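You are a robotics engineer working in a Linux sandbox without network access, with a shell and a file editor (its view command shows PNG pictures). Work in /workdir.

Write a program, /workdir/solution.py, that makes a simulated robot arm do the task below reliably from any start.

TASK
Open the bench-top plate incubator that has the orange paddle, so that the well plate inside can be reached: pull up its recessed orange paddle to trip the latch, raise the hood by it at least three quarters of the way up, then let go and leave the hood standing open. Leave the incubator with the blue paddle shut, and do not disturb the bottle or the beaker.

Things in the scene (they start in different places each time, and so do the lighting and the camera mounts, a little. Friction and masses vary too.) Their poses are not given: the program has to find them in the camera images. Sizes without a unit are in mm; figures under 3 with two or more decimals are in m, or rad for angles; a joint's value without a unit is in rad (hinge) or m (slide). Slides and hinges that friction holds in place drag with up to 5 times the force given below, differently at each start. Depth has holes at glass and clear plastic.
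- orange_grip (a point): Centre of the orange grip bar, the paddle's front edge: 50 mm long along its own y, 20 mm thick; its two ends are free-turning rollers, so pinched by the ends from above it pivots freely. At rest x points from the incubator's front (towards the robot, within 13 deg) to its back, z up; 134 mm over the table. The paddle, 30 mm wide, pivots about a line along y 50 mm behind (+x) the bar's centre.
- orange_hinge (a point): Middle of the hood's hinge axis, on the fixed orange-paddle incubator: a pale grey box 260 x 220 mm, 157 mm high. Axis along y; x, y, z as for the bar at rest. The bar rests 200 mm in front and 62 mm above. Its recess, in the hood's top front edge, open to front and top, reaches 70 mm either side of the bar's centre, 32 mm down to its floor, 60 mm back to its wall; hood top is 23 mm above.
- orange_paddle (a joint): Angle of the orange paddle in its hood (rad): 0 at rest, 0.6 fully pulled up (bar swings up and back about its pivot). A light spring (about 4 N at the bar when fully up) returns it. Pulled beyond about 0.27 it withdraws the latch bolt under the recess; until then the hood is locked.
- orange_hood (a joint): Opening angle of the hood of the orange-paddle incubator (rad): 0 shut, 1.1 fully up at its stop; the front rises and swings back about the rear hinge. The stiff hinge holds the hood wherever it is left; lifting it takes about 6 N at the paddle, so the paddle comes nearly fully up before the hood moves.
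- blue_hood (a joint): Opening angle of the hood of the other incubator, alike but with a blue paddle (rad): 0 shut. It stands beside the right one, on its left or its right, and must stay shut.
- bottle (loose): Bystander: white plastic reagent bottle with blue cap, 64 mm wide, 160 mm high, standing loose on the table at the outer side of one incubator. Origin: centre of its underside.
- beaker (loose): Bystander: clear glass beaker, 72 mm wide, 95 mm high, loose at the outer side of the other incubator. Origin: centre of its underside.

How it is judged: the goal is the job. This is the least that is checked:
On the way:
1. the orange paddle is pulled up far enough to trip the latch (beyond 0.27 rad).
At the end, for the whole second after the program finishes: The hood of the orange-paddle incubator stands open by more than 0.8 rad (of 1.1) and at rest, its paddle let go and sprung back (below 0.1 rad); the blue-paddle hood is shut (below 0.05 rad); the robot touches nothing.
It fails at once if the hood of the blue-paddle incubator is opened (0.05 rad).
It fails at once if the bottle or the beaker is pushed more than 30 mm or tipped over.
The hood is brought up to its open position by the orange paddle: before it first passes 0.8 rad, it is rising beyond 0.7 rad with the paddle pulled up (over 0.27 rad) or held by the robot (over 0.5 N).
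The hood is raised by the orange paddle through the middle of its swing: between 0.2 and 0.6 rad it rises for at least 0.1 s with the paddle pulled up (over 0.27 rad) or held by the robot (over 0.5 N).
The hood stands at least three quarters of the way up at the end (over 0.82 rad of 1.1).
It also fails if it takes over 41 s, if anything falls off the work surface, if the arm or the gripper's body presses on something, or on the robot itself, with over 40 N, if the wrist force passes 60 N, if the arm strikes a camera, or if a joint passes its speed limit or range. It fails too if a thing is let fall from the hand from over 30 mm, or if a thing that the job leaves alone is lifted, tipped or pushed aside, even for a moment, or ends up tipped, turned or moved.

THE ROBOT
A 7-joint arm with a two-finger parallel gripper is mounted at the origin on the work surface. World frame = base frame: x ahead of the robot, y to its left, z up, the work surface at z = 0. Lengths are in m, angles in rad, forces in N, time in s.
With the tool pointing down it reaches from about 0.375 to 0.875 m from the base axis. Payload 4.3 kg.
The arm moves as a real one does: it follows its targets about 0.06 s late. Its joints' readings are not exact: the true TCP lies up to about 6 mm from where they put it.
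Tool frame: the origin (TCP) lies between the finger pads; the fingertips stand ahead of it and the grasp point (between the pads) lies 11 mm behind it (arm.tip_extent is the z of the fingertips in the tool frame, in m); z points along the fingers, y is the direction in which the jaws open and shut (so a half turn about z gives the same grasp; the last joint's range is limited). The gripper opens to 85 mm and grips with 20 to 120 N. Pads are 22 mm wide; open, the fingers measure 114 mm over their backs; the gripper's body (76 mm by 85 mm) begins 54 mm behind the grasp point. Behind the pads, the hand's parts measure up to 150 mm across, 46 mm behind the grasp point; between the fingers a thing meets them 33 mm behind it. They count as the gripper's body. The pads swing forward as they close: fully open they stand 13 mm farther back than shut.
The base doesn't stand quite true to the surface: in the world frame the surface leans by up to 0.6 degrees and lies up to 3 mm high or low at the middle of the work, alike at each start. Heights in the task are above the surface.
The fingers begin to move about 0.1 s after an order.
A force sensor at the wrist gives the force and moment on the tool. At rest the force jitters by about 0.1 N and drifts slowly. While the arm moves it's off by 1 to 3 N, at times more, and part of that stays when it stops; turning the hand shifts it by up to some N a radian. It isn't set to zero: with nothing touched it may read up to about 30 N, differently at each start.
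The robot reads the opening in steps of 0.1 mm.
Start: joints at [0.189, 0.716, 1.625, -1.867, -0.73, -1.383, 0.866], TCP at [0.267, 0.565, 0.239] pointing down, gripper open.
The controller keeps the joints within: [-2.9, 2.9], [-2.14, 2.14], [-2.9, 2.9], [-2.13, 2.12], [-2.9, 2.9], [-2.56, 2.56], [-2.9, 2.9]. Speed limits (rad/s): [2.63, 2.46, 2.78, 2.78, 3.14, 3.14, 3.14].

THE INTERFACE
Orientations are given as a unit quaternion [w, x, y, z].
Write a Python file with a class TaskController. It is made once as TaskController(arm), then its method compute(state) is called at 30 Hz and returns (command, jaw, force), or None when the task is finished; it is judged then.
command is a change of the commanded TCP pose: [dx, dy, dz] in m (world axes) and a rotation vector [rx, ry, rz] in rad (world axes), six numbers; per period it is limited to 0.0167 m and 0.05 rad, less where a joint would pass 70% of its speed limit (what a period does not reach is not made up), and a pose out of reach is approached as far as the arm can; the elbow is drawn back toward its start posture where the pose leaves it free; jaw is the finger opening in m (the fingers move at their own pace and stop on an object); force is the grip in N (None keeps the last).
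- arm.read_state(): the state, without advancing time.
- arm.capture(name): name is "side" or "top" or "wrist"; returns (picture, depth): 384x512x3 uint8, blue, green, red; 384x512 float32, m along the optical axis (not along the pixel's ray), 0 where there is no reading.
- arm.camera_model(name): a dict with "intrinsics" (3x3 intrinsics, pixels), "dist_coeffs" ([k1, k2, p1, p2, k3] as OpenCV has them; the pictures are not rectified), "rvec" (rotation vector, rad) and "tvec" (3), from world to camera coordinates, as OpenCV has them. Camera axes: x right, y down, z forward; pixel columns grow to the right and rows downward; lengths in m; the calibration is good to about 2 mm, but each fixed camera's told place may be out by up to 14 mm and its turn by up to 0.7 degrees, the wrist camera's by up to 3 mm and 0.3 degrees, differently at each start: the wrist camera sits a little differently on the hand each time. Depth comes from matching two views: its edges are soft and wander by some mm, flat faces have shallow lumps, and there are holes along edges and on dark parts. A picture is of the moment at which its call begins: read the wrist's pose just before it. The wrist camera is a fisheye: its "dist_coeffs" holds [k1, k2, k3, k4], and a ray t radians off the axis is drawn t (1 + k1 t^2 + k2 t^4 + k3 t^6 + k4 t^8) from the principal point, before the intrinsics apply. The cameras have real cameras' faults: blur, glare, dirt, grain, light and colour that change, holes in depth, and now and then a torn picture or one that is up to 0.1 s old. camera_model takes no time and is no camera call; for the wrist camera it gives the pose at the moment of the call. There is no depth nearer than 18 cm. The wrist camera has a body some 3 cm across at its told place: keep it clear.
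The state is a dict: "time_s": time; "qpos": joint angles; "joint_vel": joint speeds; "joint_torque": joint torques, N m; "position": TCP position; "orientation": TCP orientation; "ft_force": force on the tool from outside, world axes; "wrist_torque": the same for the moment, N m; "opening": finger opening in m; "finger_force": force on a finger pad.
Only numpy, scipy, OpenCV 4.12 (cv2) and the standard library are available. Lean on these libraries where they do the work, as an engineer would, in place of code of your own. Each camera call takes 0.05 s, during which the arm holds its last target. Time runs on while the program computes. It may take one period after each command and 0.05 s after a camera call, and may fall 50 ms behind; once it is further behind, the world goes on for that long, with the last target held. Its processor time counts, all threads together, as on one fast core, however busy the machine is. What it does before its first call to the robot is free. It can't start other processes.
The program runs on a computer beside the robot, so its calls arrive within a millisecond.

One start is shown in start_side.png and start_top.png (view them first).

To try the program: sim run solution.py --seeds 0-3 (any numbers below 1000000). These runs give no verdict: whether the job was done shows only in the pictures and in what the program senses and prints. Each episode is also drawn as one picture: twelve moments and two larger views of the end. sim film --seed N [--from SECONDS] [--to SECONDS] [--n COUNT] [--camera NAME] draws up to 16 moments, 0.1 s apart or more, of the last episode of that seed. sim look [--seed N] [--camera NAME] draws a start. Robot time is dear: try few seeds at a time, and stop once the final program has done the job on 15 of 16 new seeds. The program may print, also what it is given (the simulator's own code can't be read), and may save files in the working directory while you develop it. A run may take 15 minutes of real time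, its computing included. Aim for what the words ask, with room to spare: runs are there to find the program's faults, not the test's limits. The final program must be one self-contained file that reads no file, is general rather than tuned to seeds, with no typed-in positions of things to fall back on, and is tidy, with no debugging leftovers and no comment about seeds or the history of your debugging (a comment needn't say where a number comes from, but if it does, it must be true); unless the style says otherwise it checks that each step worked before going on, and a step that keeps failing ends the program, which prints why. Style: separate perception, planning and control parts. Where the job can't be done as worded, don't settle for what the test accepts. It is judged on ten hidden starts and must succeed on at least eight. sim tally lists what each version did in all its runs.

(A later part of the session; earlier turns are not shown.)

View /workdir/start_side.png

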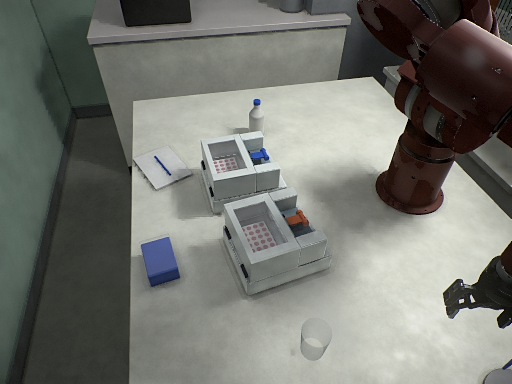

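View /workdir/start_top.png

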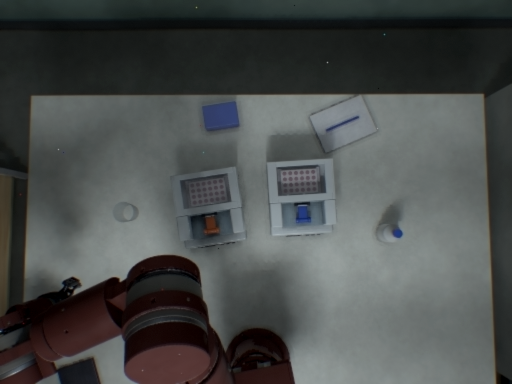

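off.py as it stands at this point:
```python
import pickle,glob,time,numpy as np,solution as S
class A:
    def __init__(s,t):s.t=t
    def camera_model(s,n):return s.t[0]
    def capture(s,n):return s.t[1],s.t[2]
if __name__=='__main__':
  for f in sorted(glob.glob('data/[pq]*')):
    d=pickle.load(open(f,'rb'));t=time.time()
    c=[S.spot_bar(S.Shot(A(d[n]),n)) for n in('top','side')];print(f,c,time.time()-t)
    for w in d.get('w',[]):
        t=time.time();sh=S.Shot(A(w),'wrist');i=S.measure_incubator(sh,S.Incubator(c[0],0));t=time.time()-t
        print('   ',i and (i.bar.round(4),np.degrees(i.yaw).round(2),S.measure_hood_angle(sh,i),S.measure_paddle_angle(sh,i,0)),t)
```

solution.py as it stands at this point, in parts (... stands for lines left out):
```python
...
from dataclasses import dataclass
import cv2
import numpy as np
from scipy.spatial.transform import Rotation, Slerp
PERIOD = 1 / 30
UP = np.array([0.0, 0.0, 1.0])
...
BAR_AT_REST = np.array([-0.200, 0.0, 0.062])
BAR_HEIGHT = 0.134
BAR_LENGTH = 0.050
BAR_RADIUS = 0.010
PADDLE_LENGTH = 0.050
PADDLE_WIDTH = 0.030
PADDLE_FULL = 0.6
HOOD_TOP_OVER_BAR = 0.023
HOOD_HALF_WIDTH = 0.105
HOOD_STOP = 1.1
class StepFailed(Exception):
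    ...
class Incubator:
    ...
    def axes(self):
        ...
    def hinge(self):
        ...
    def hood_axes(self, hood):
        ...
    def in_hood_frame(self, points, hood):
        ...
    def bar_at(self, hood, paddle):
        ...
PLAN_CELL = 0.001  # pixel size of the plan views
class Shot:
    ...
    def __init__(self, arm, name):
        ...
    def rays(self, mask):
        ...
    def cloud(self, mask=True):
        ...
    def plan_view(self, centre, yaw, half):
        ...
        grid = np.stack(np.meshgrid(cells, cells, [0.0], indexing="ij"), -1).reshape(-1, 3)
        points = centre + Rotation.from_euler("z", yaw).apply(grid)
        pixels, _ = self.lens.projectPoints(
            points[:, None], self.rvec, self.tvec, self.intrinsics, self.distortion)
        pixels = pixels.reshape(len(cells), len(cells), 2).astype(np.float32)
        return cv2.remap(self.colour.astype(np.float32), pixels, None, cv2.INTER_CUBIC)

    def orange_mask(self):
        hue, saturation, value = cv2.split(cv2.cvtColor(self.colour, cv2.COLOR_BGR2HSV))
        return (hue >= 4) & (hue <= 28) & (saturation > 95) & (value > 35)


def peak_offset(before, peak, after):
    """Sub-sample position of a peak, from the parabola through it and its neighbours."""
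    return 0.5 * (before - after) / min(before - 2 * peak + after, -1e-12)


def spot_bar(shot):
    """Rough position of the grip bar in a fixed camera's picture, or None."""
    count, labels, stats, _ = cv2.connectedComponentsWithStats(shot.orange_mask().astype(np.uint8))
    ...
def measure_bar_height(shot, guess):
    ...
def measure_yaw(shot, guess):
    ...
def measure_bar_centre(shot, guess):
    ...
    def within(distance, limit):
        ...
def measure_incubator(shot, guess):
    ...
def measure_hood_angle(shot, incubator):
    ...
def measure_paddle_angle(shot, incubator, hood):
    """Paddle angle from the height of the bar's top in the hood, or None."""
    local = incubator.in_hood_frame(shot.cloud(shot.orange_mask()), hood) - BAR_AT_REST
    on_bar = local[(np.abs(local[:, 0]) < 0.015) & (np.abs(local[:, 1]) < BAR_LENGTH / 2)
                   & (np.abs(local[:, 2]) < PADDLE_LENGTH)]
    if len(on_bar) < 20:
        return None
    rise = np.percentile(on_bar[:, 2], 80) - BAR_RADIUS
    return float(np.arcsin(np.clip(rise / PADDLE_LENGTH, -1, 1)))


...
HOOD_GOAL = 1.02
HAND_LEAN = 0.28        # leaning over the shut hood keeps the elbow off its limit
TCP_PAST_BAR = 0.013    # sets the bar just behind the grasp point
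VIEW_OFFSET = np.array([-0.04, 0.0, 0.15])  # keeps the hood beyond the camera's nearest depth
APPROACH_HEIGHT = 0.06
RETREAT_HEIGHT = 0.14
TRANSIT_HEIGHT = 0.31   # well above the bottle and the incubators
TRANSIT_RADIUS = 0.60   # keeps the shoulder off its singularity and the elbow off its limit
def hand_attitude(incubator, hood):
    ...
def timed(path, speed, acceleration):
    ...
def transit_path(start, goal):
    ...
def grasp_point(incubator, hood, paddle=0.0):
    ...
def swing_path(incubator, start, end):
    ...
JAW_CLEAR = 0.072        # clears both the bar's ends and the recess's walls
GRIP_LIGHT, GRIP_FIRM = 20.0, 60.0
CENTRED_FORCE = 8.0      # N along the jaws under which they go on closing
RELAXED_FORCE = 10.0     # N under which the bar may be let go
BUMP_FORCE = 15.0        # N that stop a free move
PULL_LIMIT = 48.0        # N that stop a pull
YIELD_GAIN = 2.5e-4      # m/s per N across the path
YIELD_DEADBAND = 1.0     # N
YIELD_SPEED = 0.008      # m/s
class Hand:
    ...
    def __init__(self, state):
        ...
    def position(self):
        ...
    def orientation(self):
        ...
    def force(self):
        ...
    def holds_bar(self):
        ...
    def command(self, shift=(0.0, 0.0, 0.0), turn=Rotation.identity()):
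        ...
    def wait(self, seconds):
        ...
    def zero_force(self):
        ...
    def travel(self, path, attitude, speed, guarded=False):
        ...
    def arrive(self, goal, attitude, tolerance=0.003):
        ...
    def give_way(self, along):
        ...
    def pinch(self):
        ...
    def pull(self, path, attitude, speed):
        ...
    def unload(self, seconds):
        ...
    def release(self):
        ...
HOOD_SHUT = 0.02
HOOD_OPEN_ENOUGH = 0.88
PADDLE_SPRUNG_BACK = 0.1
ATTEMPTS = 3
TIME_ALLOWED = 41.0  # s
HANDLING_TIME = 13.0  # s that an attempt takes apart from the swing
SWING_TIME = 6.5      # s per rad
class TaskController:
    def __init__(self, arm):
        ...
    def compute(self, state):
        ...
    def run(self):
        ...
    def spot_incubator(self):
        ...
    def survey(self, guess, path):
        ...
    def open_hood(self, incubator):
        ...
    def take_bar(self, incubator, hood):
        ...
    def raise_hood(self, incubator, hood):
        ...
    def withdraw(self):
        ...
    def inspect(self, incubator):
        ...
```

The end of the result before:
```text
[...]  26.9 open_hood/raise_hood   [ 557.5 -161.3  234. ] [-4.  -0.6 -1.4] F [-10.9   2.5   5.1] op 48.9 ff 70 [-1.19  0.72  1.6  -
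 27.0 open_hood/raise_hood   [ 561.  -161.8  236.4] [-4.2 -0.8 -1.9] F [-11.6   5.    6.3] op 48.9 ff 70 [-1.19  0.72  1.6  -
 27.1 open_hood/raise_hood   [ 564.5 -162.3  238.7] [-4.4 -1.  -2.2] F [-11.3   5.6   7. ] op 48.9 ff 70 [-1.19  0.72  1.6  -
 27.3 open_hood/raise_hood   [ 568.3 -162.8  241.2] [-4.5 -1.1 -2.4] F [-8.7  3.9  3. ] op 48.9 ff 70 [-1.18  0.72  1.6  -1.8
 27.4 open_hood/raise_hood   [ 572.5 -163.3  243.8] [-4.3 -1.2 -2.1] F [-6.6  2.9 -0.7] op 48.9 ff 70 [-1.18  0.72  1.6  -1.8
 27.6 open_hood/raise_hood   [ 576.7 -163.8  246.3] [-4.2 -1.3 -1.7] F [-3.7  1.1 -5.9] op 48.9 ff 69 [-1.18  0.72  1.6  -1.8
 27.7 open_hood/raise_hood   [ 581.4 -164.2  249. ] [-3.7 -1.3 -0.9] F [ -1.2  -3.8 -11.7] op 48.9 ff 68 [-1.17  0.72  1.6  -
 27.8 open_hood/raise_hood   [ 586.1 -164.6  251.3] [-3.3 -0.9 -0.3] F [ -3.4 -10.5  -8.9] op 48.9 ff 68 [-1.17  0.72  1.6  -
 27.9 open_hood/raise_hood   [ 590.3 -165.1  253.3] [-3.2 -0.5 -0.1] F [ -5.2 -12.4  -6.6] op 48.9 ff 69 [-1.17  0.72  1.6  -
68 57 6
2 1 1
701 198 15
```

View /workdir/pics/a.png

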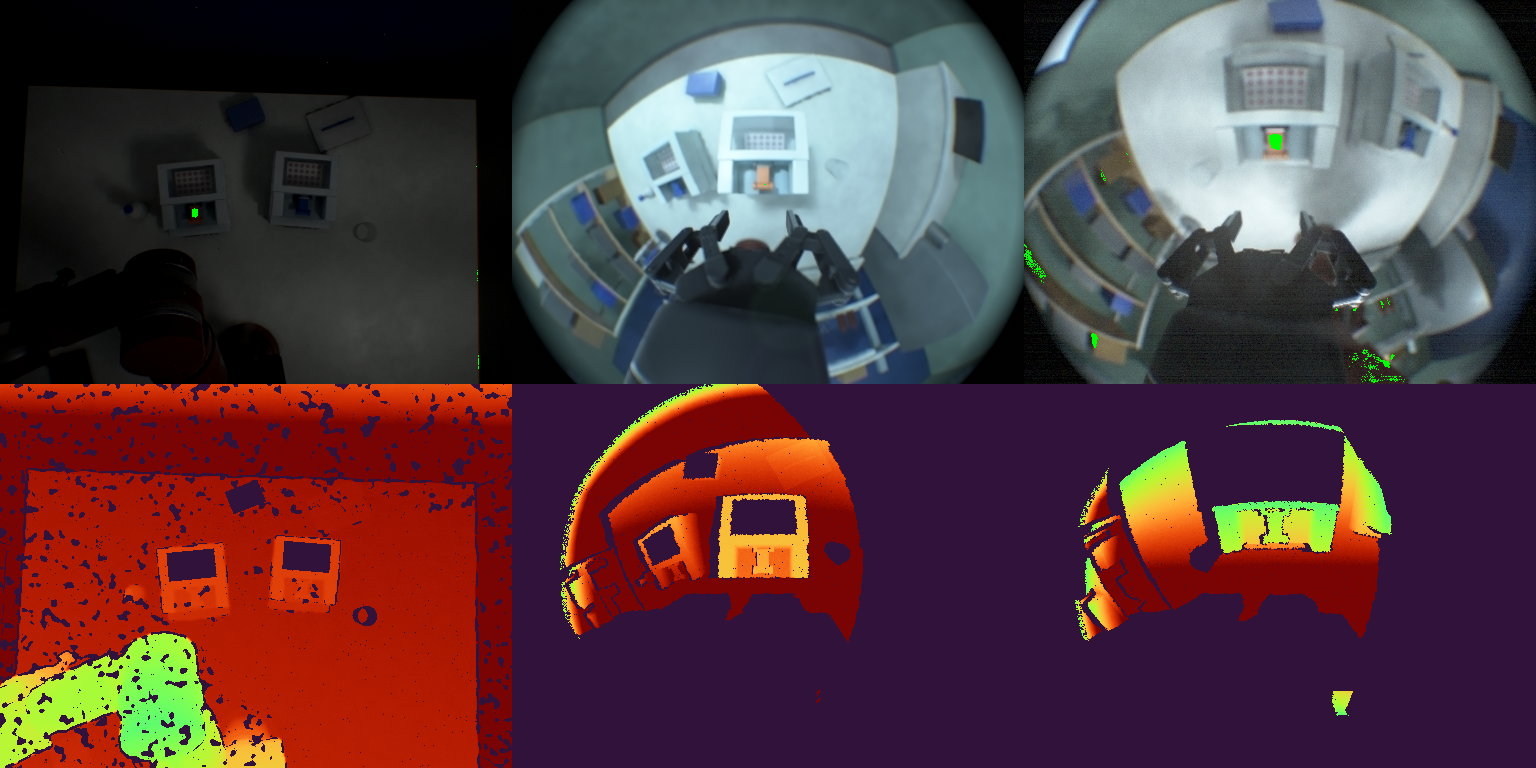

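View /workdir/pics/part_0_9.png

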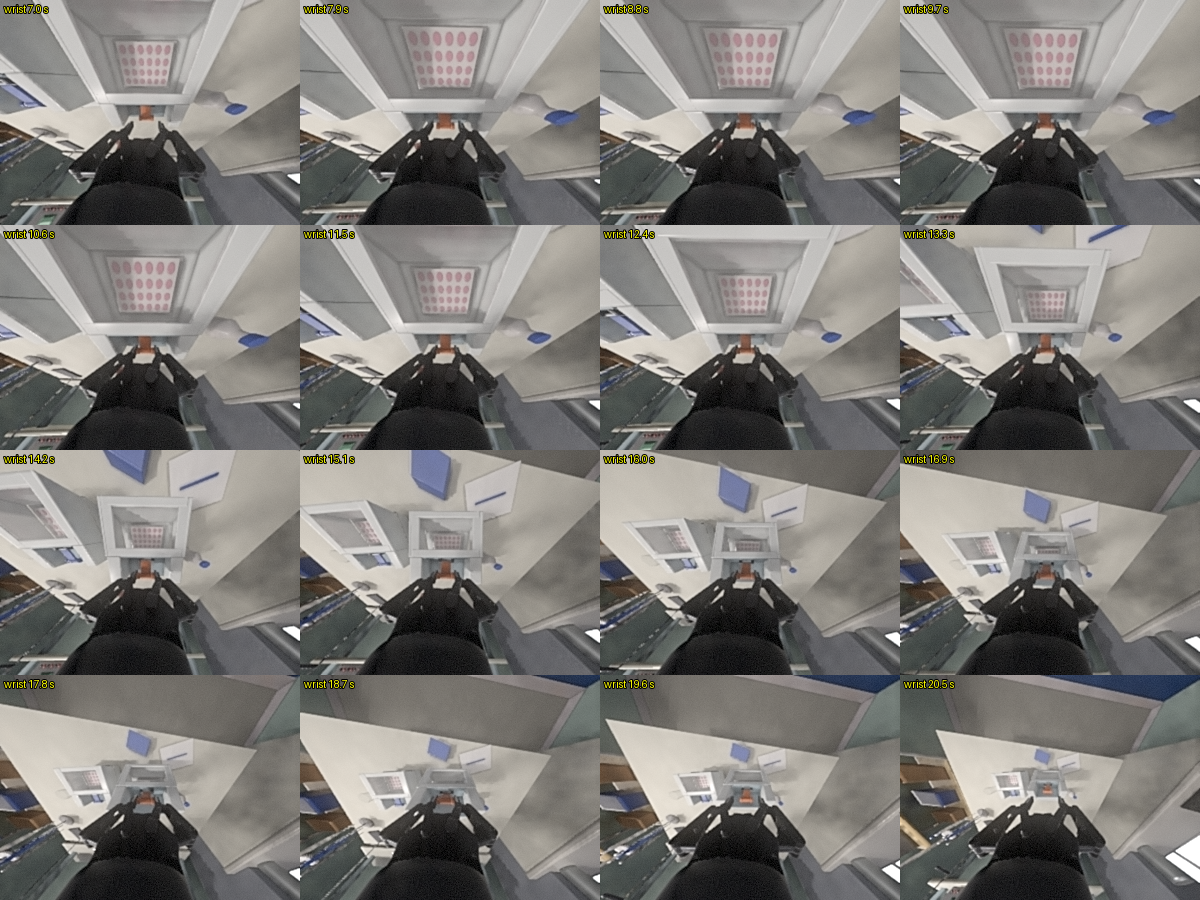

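```bash
cd /workdir; python3 - <<'E'
s=open('solution.py').read()
def between(a,b,new):
    global s
    i=s.index(a);j=s.index(b,i);s=s[:i]+new+s[j:]
between('    def orange_mask','\n\ndef peak_offset','''    def orange_mask(self):
        """Orange pixels, judged against the mostly grey middle of the picture."""
        grey = np.median(self.colour[96:288:4, 128:384:4], axis=(0, 1))
        balanced = cv2.blur((self.colour / (grey + 1)).astype(np.float32), (2, 2))
        hue, saturation, value = cv2.split(cv2.cvtColor(balanced, cv2.COLOR_BGR2HSV))
        return (hue > 10) & (hue < 58) & (saturation > 0.3) & (value > 0.25)
''')
between('    local = incubator.in_hood_frame(shot.cloud(shot.orange_mask())','    if len(on_bar)','''    local = incubator.in_hood_frame(shot.cloud(), hood) - BAR_AT_REST
    on_bar = local[(np.abs(local[:, 0]) < 0.015) & (np.abs(local[:, 1]) < BAR_LENGTH / 2)
                   & (local[:, 2] > -BAR_RADIUS) & (local[:, 2] < PADDLE_LENGTH)]
''')
s=s.replace("cv2.blur((self.colour / (grey + 1)).astype(np.float32), (2, 2))","cv2.GaussianBlur((self.colour / (grey + 1)).astype(np.float32), (3, 3), 0.6)")
open('solution.py','w').write(s)
E
cat > t.py <<'E'
import pickle,glob,numpy as np,cv2,solution as S,time
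from off import A
def variants(sh):
    c=sh.colour.astype(float);rng=np.random.default_rng(0)
    for g,o in ((1,0),(.4,0),(1.8,0),([1.25,1,.8],0),([.75,1,1.2],0),(.75,40)):
        sh.colour=np.clip(c*g+o+rng.normal(0,2,c.shape)*(g!=1),0,255).astype('u1');yield sh
def test(sh,ref):
    out=[]
    for v in variants(sh):
        b=S.spot_bar(v);out.append('--' if b is None else '%2.0f'%(1e3*np.linalg.norm((b-ref)[:2])))
    return ' '.join(out)
for f in sorted(glob.glob('data/q*')):
    d=pickle.load(open(f,'rb'));ref=S.measure_incubator(S.Shot(A(d['w'][1]),'wrist'),S.Incubator(S.spot_bar(S.Shot(A(d['top']),'top')),0)).bar
    print(f,[test(S.Shot(A(d[n]),n),ref) for n in('top','side')])
for fn in sorted(glob.glob('data/r_*')+glob.glob('old/r_*')):
    d=pickle.load(open(fn,'rb'));inc=S.Incubator(*d['inc']);sh=[(s[0],S.Shot(A(s[1:]),s[0])) for s in d['shots']]
    pa=[]
    for n,s in sh:
        if n=='wrist':
            h=S.measure_hood_angle(s,inc);p=S.measure_paddle_angle(s,inc,h);pa.append('%.2f/%s'%(h,p and round(p,2)))
    print(fn[-18:],[test(s,inc.bar) for n,s in sh[::2] if n!='wrist'],' '.join(pa[2:]))
E
python3 t.py
```

```text
data/q0.481_-0.193.pkl [' 9  9  9  9  9  9', ' 3  2  3  3  2  3']
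data/q0.488_-0.172.pkl ['30 30 30 30 29 29', '10  9 10 10 10  9']
data/q0.508_0.178.pkl ['14 14 14 14 14 14', '26 26 26 26 26 26']
data/q0.533_0.177.pkl [' 8  8 --  8  8  8', '11 11 11 11 11 10']
0.4667_-0.1779.pkl [' 7  6  7  7  7  7'] 0.00/-0.03 1.01/-0.03 1.01/-0.04
0.4824_-0.1498.pkl [' 5  6  5  6  6  4'] 0.00/-0.03 0.48/-0.02 0.48/-0.02 1.01/-0.02 1.01/-0.02
0.4827_-0.1989.pkl ['29 29 29 29 29 29'] 0.00/-0.04 1.00/-0.02 1.00/-0.02
_0.4857_0.1855.pkl [' 4  4  4  4  4  3', '18 18 17 18 18 17'] 0.00/-0.04 1.01/-0.03 1.01/-0.03
_0.5018_0.1674.pkl [' 9 10  9  9  9  8'] 0.00/-0.04 0.00/-0.04 0.00/-0.04 0.00/-0.04 0.00/-0.04 0.00/-0.04 1.01/-0.03 1.01/-0.03
0.5132_-0.1709.pkl ['17 17 -- 19 19 17'] 0.00/-0.05 1.01/-0.02 1.01/-0.02
0.4668_-0.1857.pkl [' 9  9  9  9  9  9'] 0.00/-0.03 1.01/-0.02 1.01/-0.03
_0.4818_0.1743.pkl ['14 13 14 14 14 13'] 0.00/-0.04 1.01/-0.03 1.01/-0.02
0.4827_-0.1988.pkl ['29 29 29 29 29 29'] 0.00/-0.03 1.00/-0.03 1.00/-0.02
_0.5307_0.1878.pkl ['11 11 11 12 11 12'] 0.00/-0.04 1.01/-0.03 1.01/-0.04
```

```bash
cd /workdir; awk 'length>100' solution.py; sed -n '/^# Planning/,$p' solution.py; sim run solution.py --seeds 100-107
```

```text
        """Close on the bar's ends, pausing to centre if one pad meets it first; then grip firmly."""
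# Planning
# --------------------------------------------------------------------------------------------

HOOD_GOAL = 1.02
HAND_LEAN = 0.28        # leaning over the shut hood keeps the elbow off its limit
TCP_PAST_BAR = 0.013    # sets the bar just behind the grasp point
VIEW_OFFSET = np.array([-0.04, 0.0, 0.15])  # keeps the hood beyond the camera's nearest depth
APPROACH_HEIGHT = 0.06
RETREAT_HEIGHT = 0.14
TRANSIT_HEIGHT = 0.31   # well above the bottle and the incubators
TRANSIT_RADIUS = 0.60   # keeps the shoulder off its singularity and the elbow off its limit


def hand_attitude(incubator, hood):
    """Jaws along the bar, camera over the hood; the hand comes upright as the hood opens."""
    return Rotation.from_euler("ZYX", [incubator.yaw, HAND_LEAN * (1 - hood / HOOD_GOAL), np.pi])


def timed(path, speed, acceleration):
    """One point per period along a polyline, from rest to rest, with the share of it covered."""
    path = np.asarray(path)
    arc = np.append(0, np.cumsum(np.linalg.norm(np.diff(path, axis=0), axis=1)))
    length = max(arc[-1], 1e-6)
    ramp = min(speed / acceleration, np.sqrt(length / acceleration))
    duration = length / (acceleration * ramp) + ramp
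    steps = int(np.ceil(duration / PERIOD))
    t = (np.arange(steps) + 0.5) * duration / steps
    share = np.cumsum(np.minimum(np.minimum(t, duration - t), ramp))
    share /= share[-1]
    return np.column_stack([np.interp(share * length, arc, axis) for axis in path.T]), share


def transit_path(start, goal):
    """A smooth sweep about the base, high over everything on the table."""
    bearings = np.linspace(np.arctan2(start[1], start[0]), np.arctan2(goal[1], goal[0]), 60)
    s = np.linspace(0, 1, len(bearings))
    leaving, arriving = (1 - s) ** 6, s ** 4
    cruising = 1 - leaving - arriving
    radii = (leaving * np.hypot(*start[:2]) + cruising * TRANSIT_RADIUS
             + arriving * np.hypot(*goal[:2]))
    heights = leaving * start[2] + cruising * TRANSIT_HEIGHT + arriving * goal[2]
    return np.column_stack([radii * np.cos(bearings), radii * np.sin(bearings), heights])


def grasp_point(incubator, hood, paddle=0.0):
    along_fingers = hand_attitude(incubator, hood).apply([0.0, 0.0, 1.0])
    return incubator.bar_at(hood, paddle) + TCP_PAST_BAR * along_fingers


def swing_path(incubator, start, end):
    """TCP path that takes the held bar from one (hood, paddle) pair of angles to another."""
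    return np.array([grasp_point(incubator, *angles) for angles in np.linspace(start, end, 60)])


# --------------------------------------------------------------------------------------------
# Control
# --------------------------------------------------------------------------------------------

JAW_CLEAR = 0.072        # clears both the bar's ends and the recess's walls
GRIP_LIGHT, GRIP_FIRM = 20.0, 60.0
CENTRED_FORCE = 8.0      # N along the jaws under which they go on closing
RELAXED_FORCE = 10.0     # N under which the bar may be let go
BUMP_FORCE = 15.0        # N that stop a free move
PULL_LIMIT = 48.0        # N that stop a pull
YIELD_GAIN = 2.5e-4      # m/s per N across the path
YIELD_DEADBAND = 1.0     # N
YIELD_SPEED = 0.008      # m/s


class Hand:
    """Motion primitives. Each is a generator that gives one robot command per period."""

    def __init__(self, state):
        self.state = state
        self.target = np.array(state["position"])
        self.attitude = self.orientation
        self.jaw, self.grip = JAW_CLEAR, GRIP_LIGHT
        self.force_zero = np.array(state["ft_force"])

    @property
    def position(self):
        return np.array(self.state["position"])

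    @property
    def orientation(self):
        return Rotation.from_quat(self.state["orientation"], scalar_first=True)

    @property
    def force(self):
        return self.state["ft_force"] - self.force_zero

    @property
    def holds_bar(self):
        return abs(self.state["opening"] - BAR_LENGTH) < 0.005

    def command(self, shift=(0.0, 0.0, 0.0), turn=Rotation.identity()):
        self.target = self.target + shift
        self.attitude = turn * self.attitude
        return np.concatenate([shift, turn.as_rotvec()]), self.jaw, self.grip

    def wait(self, seconds):
        for _ in range(round(seconds / PERIOD)):
            yield self.command()

    def zero_force(self):
        readings = []
        for command in self.wait(0.2):
            yield command
            readings.append(self.state["ft_force"])
        self.force_zero = np.mean(readings, axis=0)

    def travel(self, path, attitude, speed, guarded=False):
        """Follow a path through free space while turning to the attitude."""
        turning = Slerp([0, 1], Rotation.concatenate([self.attitude, attitude]))
        for point, share in zip(*timed(path, speed, acceleration=0.4)):
            yield self.command(point - self.target, turning(share) * self.attitude.inv())
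            if guarded and np.linalg.norm(self.force) > BUMP_FORCE:
                raise StepFailed(f"the hand met something at {self.position.round(3)}")

    def arrive(self, goal, attitude, tolerance=0.003):
        """Settle at a pose, making up any motion that the arm's controller dropped."""
        for _ in range(3):
            settled = 0.0
            for command in self.wait(1.2):
                yield command
                there = (np.linalg.norm(goal - self.position) < tolerance
                         and (attitude * self.orientation.inv()).magnitude() < 0.015)
                settled = settled + PERIOD if there else 0.0
                if settled > 0.22:
                    return
            self.target, self.attitude = self.position, self.orientation
            yield from self.travel([self.target, goal], attitude, 0.05)
        raise StepFailed(f"the arm does not settle at {goal.round(3)}")

    def give_way(self, along):
        """One period's shift that relieves the force across the unit vector `along`."""
        across = self.force - along * (self.force @ along)
        size = np.linalg.norm(across)
        if size <= YIELD_DEADBAND:
            return np.zeros(3)
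        return across / size * min(YIELD_GAIN * (size - YIELD_DEADBAND), YIELD_SPEED) * PERIOD

    def pinch(self):
        """Close on the bar's ends, pausing to centre if one pad meets it first; then grip firmly."""
        jaw_axis = self.attitude.apply([0.0, 1.0, 0.0])
        for _ in range(round(5.0 / PERIOD)):
            if abs(self.force @ jaw_axis) < CENTRED_FORCE:
                self.jaw -= (0.04 if self.jaw > BAR_LENGTH + 0.012 else 0.012) * PERIOD
            if self.jaw < BAR_LENGTH - 0.004:
                break
            yield self.command(self.give_way(UP))
        else:
            raise StepFailed("the hand does not centre on the bar")
        self.jaw = 0.0
        for grip in np.linspace(GRIP_LIGHT, GRIP_FIRM, 12):
            self.grip = grip
            yield self.command(self.give_way(UP))
        if not self.holds_bar:
            raise StepFailed(f"the jaws closed to {1000 * self.state['opening']:.0f} mm, "
                             "which is not the bar's length")

    def pull(self, path, attitude, speed):
        """Carry the held bar along a path, letting the mechanism steer across it."""
        turning = Slerp([0, 1], Rotation.concatenate([self.attitude, attitude]))
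        points, shares = timed(path, speed, acceleration=0.06)
        for shift, share in zip(np.diff(points, axis=0, prepend=path[:1]), shares):
            yield self.command(shift + self.give_way(shift / np.linalg.norm(shift)),
                               turning(share) * self.attitude.inv())
            if not self.holds_bar:
                raise StepFailed("the bar slipped out of the jaws")
            if np.linalg.norm(self.force) > PULL_LIMIT:
                raise StepFailed(f"the hood resists with over {PULL_LIMIT:.0f} N")

    def unload(self, seconds):
        """Give way in every direction until little force is left on the hand."""
        for _ in range(round(seconds / PERIOD)):
            if np.linalg.norm(self.force) < RELAXED_FORCE:
                return
            yield self.command(self.give_way(np.zeros(3)))

    def release(self):
        self.jaw, self.grip = JAW_CLEAR, GRIP_LIGHT
        for command in self.wait(2.0):
            yield command
            if self.state["opening"] > JAW_CLEAR - 0.003:
                return
        raise StepFailed("the jaws do not open")


# --------------------------------------------------------------------------------------------
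# The task
# --------------------------------------------------------------------------------------------

HOOD_SHUT = 0.02
HOOD_OPEN_ENOUGH = 0.88
PADDLE_SPRUNG_BACK = 0.1
ATTEMPTS = 3
TIME_ALLOWED = 41.0  # s
HANDLING_TIME = 13.0  # s that an attempt takes apart from the swing
SWING_TIME = 6.5      # s per rad


class TaskController:
    def __init__(self, arm):
        self.arm = arm
        self.hand = None
        self.script = self.run()

    def compute(self, state):
        self.hand = self.hand or Hand(state)
        self.hand.state = state
        return next(self.script, None)

    def run(self):
        try:
            guess = yield from self.spot_incubator()
            path = transit_path(self.hand.target, guess.bar + VIEW_OFFSET)
            incubator = yield from self.survey(guess, path)
            yield from self.open_hood(incubator)
        except StepFailed as failure:
            print(f"Stopped: {failure}.")

    def spot_incubator(self):
        """Find the paddle roughly, in two pictures of a fixed camera that agree."""
        for camera in ("top", "side") * 3:
            first, second = (spot_bar(Shot(self.arm, camera)) for _ in range(2))
            if first is not None and second is not None and np.linalg.norm(first - second) < 0.012:
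                return Incubator((first + second) / 2, 0.0)
            yield from self.hand.wait(0.1)
        raise StepFailed("no orange paddle is seen in the fixed cameras")

    def survey(self, guess, path):
        """Bring the wrist camera along the path to the paddle and measure the incubator's pose."""
        hand, attitude = self.hand, hand_attitude(guess, 0.0)
        yield from hand.travel(path, attitude, 0.25)
        yield from hand.arrive(path[-1], attitude)
        poses = np.empty((0, 4))
        for _ in range(10):
            found = measure_incubator(Shot(self.arm, "wrist"), guess)
            yield hand.command()
            if found is None:
                continue
            poses = np.vstack([poses, [*found.bar, found.yaw]])
            alike = np.abs(poses - poses[-1]) < [0.002, 0.002, 0.002, 0.02]
            agreeing = poses[alike.all(axis=1)]
            if len(agreeing) >= 3:
                pose = agreeing.mean(axis=0)
                return Incubator(pose[:3], pose[3])
        raise StepFailed("the wrist camera gives no steady measure of the paddle")

    def open_hood(self, incubator):
        """Raise the hood, taking it up again from where it stands if an attempt falls short."""
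        hood = 0.0
        for _ in range(ATTEMPTS):
            try:
                yield from self.take_bar(incubator, hood)
                yield from self.raise_hood(incubator, hood)
            except StepFailed as failure:
                print(f"Attempt broken off: {failure}.")
            yield from self.withdraw()
            hood, paddle = yield from self.inspect(incubator)
            if paddle is not None and paddle > PADDLE_SPRUNG_BACK:
                raise StepFailed(f"the paddle stays up at {paddle:.2f} rad")
            if hood > HOOD_OPEN_ENOUGH:
                print(f"The hood stands open at {hood:.2f} rad; the paddle is "
                      + ("let go but not seen." if paddle is None else "back at rest."))
                return
            needed = HANDLING_TIME + SWING_TIME * (HOOD_GOAL - hood)
            if self.hand.state["time_s"] + needed > TIME_ALLOWED:
                break
            if hood < HOOD_SHUT:
                path = [self.hand.target, incubator.bar + VIEW_OFFSET]
                incubator = yield from self.survey(incubator, path)
        raise StepFailed(f"the hood stands at only {hood:.2f} rad")

    def take_bar(self, incubator, hood):
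        hand, attitude = self.hand, hand_attitude(incubator, hood)
        grasp = grasp_point(incubator, hood)
        above = grasp + APPROACH_HEIGHT * UP
        yield from hand.travel([hand.target, above], attitude, 0.12)
        yield from hand.arrive(above, attitude)
        yield from hand.zero_force()
        yield from hand.travel([hand.target, grasp], attitude, 0.05, guarded=True)
        yield from hand.arrive(grasp, attitude)
        yield from hand.zero_force()
        yield from hand.pinch()

    def raise_hood(self, incubator, hood):
        """Pull the paddle up to trip the latch, then swing the hood by it."""
        resting, tripped, raised = (hood, 0.0), (hood, PADDLE_FULL), (HOOD_GOAL, PADDLE_FULL)
        yield from self.hand.pull(swing_path(incubator, resting, tripped),
                                  hand_attitude(incubator, hood), 0.02)
        yield from self.hand.pull(swing_path(incubator, tripped, raised),
                                  hand_attitude(incubator, HOOD_GOAL), 0.035)

    def withdraw(self):
        """Let go without strain and rise straight out of the recess."""
        hand = self.hand
        yield from hand.unload(1.0)
        yield from hand.release()
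        clear = hand.target + RETREAT_HEIGHT * UP
        yield from hand.travel([hand.target, clear], hand.attitude, 0.12, guarded=True)
        yield from hand.wait(0.3)

    def inspect(self, incubator):
        """The hood's and the paddle's angles, from wrist pictures that agree on the hood."""
        previous = None
        for _ in range(6):
            shot = Shot(self.arm, "wrist")
            hood = measure_hood_angle(shot, incubator)
            yield self.hand.command()
            if hood is not None and previous is not None and abs(hood - previous) < 0.02:
                return max(hood, 0.0), measure_paddle_angle(shot, incubator, hood)
            previous = hood
        raise StepFailed("the hood's angle cannot be measured")
seed 100: ran (20.87 s)
  peaks (forces smoothed over 0.04 s; joint_speed as a share of its limit): {'wrist_N': 16.17, 'joint_speed': 0.2}
  printed:
    The hood stands open at 1.02 rad; the paddle is back at rest.
seed 101: ran (23.78 s)
  peaks (forces smoothed over 0.04 s; joint_speed as a share of its limit): {'wrist_N': 19.22, 'joint_speed': 0.21}
  printed:
    The hood stands open at 1.01 rad; the paddle is back at rest.
seed 102: ran (21.18 s)
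  peaks (forces smoothed over 0.04 s; joint_speed as a share of its limit): {'wrist_N': 19.4, 'joint_speed': 0.22}
  printed:
    The hood stands open at 1.01 rad; the paddle is back at rest.
seed 103: ran (22.42 s)
  peaks (forces smoothed over 0.04 s; joint_speed as a share of its limit): {'wrist_N': 15.2, 'joint_speed': 0.18}
  printed:
    The hood stands open at 1.01 rad; the paddle is back at rest.
seed 104: ran (21.62 s)
  peaks (forces smoothed over 0.04 s; joint_speed as a share of its limit): {'wrist_N': 16.69, 'joint_speed': 0.2}
  printed:
    The hood stands open at 1.01 rad; the paddle is back at rest.
seed 105: ran (22.98 s)
  peaks (forces smoothed over 0.04 s; joint_speed as a share of its limit): {'wrist_N': 15.13, 'joint_speed': 0.18}
  printed:
    The hood stands open at 1.01 rad; the paddle is back at rest.
seed 106: ran (22.42 s)
  peaks (forces smoothed over 0.04 s; joint_speed as a share of its limit): {'wrist_N': 19.85, 'joint_speed': 0.17}
  printed:
    The hood stands open at 1.01 rad; the paddle is back at rest.
seed 107: ran (21.65 s)
  peaks (forces smoothed over 0.04 s; joint_speed as a share of its limit): {'wrist_N': 18.06, 'joint_speed': 0.21}
  printed:
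    The hood stands open at 1.03 rad; the paddle is back at rest.
seed 100 drawn, picture: /workdir/pics/film_30_100.png
seed 101 drawn, picture: /workdir/pics/film_30_101.png
seed 102 drawn, picture: /workdir/pics/film_30_102.png
seed 103 drawn, picture: /workdir/pics/film_30_103.png
seed 104 drawn, picture: /workdir/pics/film_30_104.png
seed 105 drawn, picture: /workdir/pics/film_30_105.png
seed 106 drawn, picture: /workdir/pics/film_30_106.png
seed 107 drawn, picture: /workdir/pics/film_30_107.png
8 run
```

```bash
cd /workdir; sim run solution.py --seeds 108-115 | grep -v -e drawn -e printed; sim tally; python3 - <<'E'
import cv2,glob,numpy as np
f=sorted(glob.glob('pics/film_*_1[01][0-9].png'),key=lambda x:x[-7:]);print(len(f))
t=[]
for x in f:
    i=cv2.imread(x);t.append(np.hstack([i[0:225,30:230],i[450:675,930:1130]]))
t=[cv2.resize(a,None,fx=1.2,fy=1.2) for a in t]
cv2.imwrite('pics/a.png',np.vstack([np.hstack(t[i:i+4]) for i in range(0,16,4)]))
E
```

View /workdir/pics/a.png

```text
seed 108: ran (21.18 s)
  peaks (forces smoothed over 0.04 s; joint_speed as a share of its limit): {'wrist_N': 16.59, 'joint_speed': 0.19}
    The hood stands open at 1.02 rad; the paddle is back at rest.
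seed 109: ran (22.62 s)
  peaks (forces smoothed over 0.04 s; joint_speed as a share of its limit): {'wrist_N': 16.79, 'joint_speed': 0.19}
    The hood stands open at 1.00 rad; the paddle is back at rest.
seed 110: ran (23.98 s)
  peaks (forces smoothed over 0.04 s; joint_speed as a share of its limit): {'wrist_N': 18.22, 'joint_speed': 0.24}
    The hood stands open at 1.01 rad; the paddle is back at rest.
seed 111: ran (21.48 s)
  peaks (forces smoothed over 0.04 s; joint_speed as a share of its limit): {'wrist_N': 19.28, 'joint_speed': 0.24}
    The hood stands open at 1.02 rad; the paddle is back at rest.
seed 112: ran (20.55 s)
  peaks (forces smoothed over 0.04 s; joint_speed as a share of its limit): {'wrist_N': 11.3, 'joint_speed': 0.22}
    The hood stands open at 1.02 rad; the paddle is back at rest.
seed 113: ran (20.82 s)
  peaks (forces smoothed over 0.04 s; joint_speed as a share of its limit): {'wrist_N': 14.24, 'joint_speed': 0.23}
    The hood stands open at 1.01 rad; the paddle is back at rest.
seed 114: ran (23.62 s)
  peaks (forces smoothed over 0.04 s; joint_speed as a share of its limit): {'wrist_N': 21.3, 'joint_speed': 0.2}
    The hood stands open at 1.01 rad; the paddle is back at rest.
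seed 115: ran (23.62 s)
  peaks (forces smoothed over 0.04 s; joint_speed as a share of its limit): {'wrist_N': 15.78, 'joint_speed': 0.22}
    The hood stands open at 1.01 rad; the paddle is back at rest.
8 run
version 1, probe.py: 4 runs, on seeds 0-3; peak wrist force 0 N, highest fall 0 mm, largest shift of a thing to be left alone 0 mm
version 2, probe2.py: 4 runs, on seeds 0-3; peak wrist force 19 N, highest fall 0 mm, largest shift of a thing to be left alone 0 mm
version 3, dev.py: 2 runs, on seeds 0-1; peak wrist force 40 N, highest fall 0 mm, largest shift of a thing to be left alone 0 mm
version 4, dev.py: 4 runs, on seeds 1-4; peak wrist force 39 N, highest fall 0 mm, largest shift of a thing to be left alone 0 mm
version 5, dev.py: 6 runs, on seeds 1,5-9; peak wrist force 22 N, highest fall 0 mm, largest shift of a thing to be left alone 0 mm
version 6, fault.py: 2 runs, on seeds 6-7; peak wrist force 35 N, highest fall 0 mm, largest shift of a thing to be left alone 0 mm
version 7, solution.py as it stands: 16 runs, on seeds 100-115; peak wrist force 21 N, highest fall 0 mm, largest shift of a thing to be left alone 0 mm
16
```

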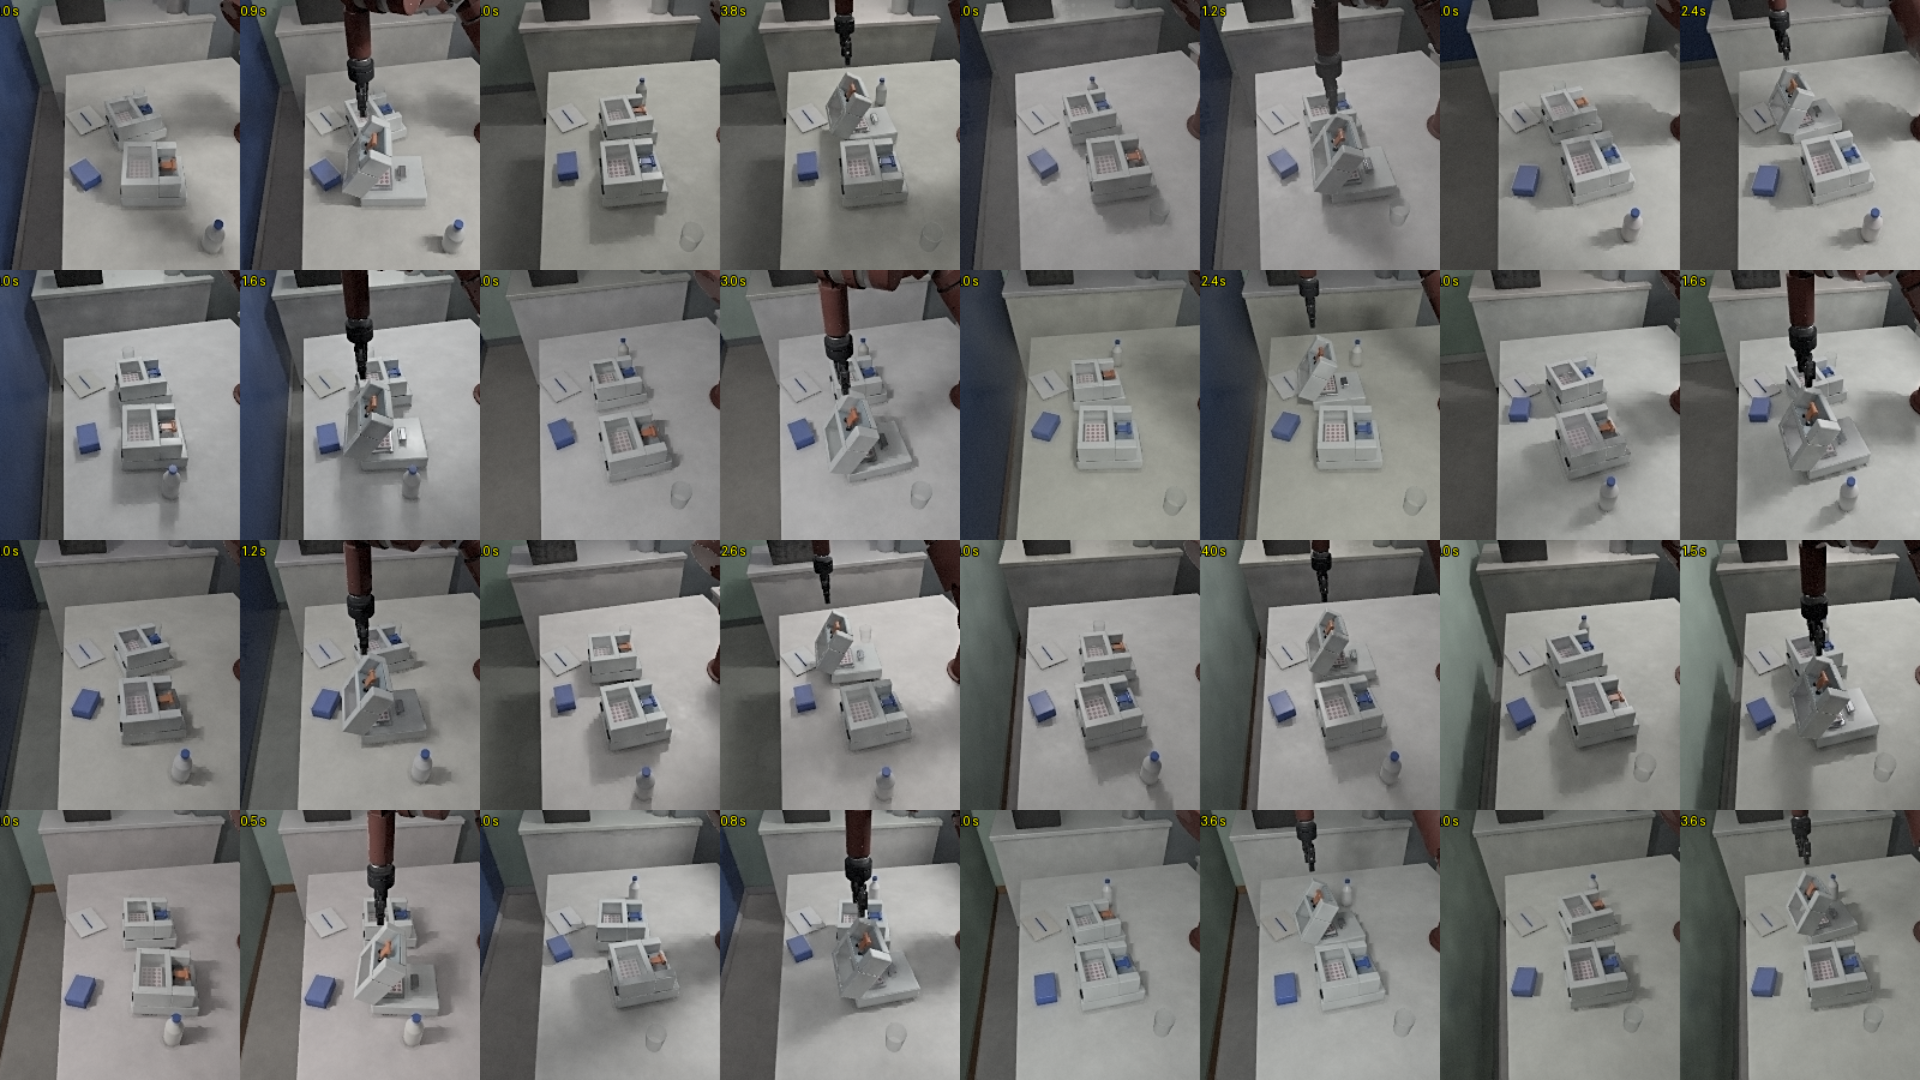

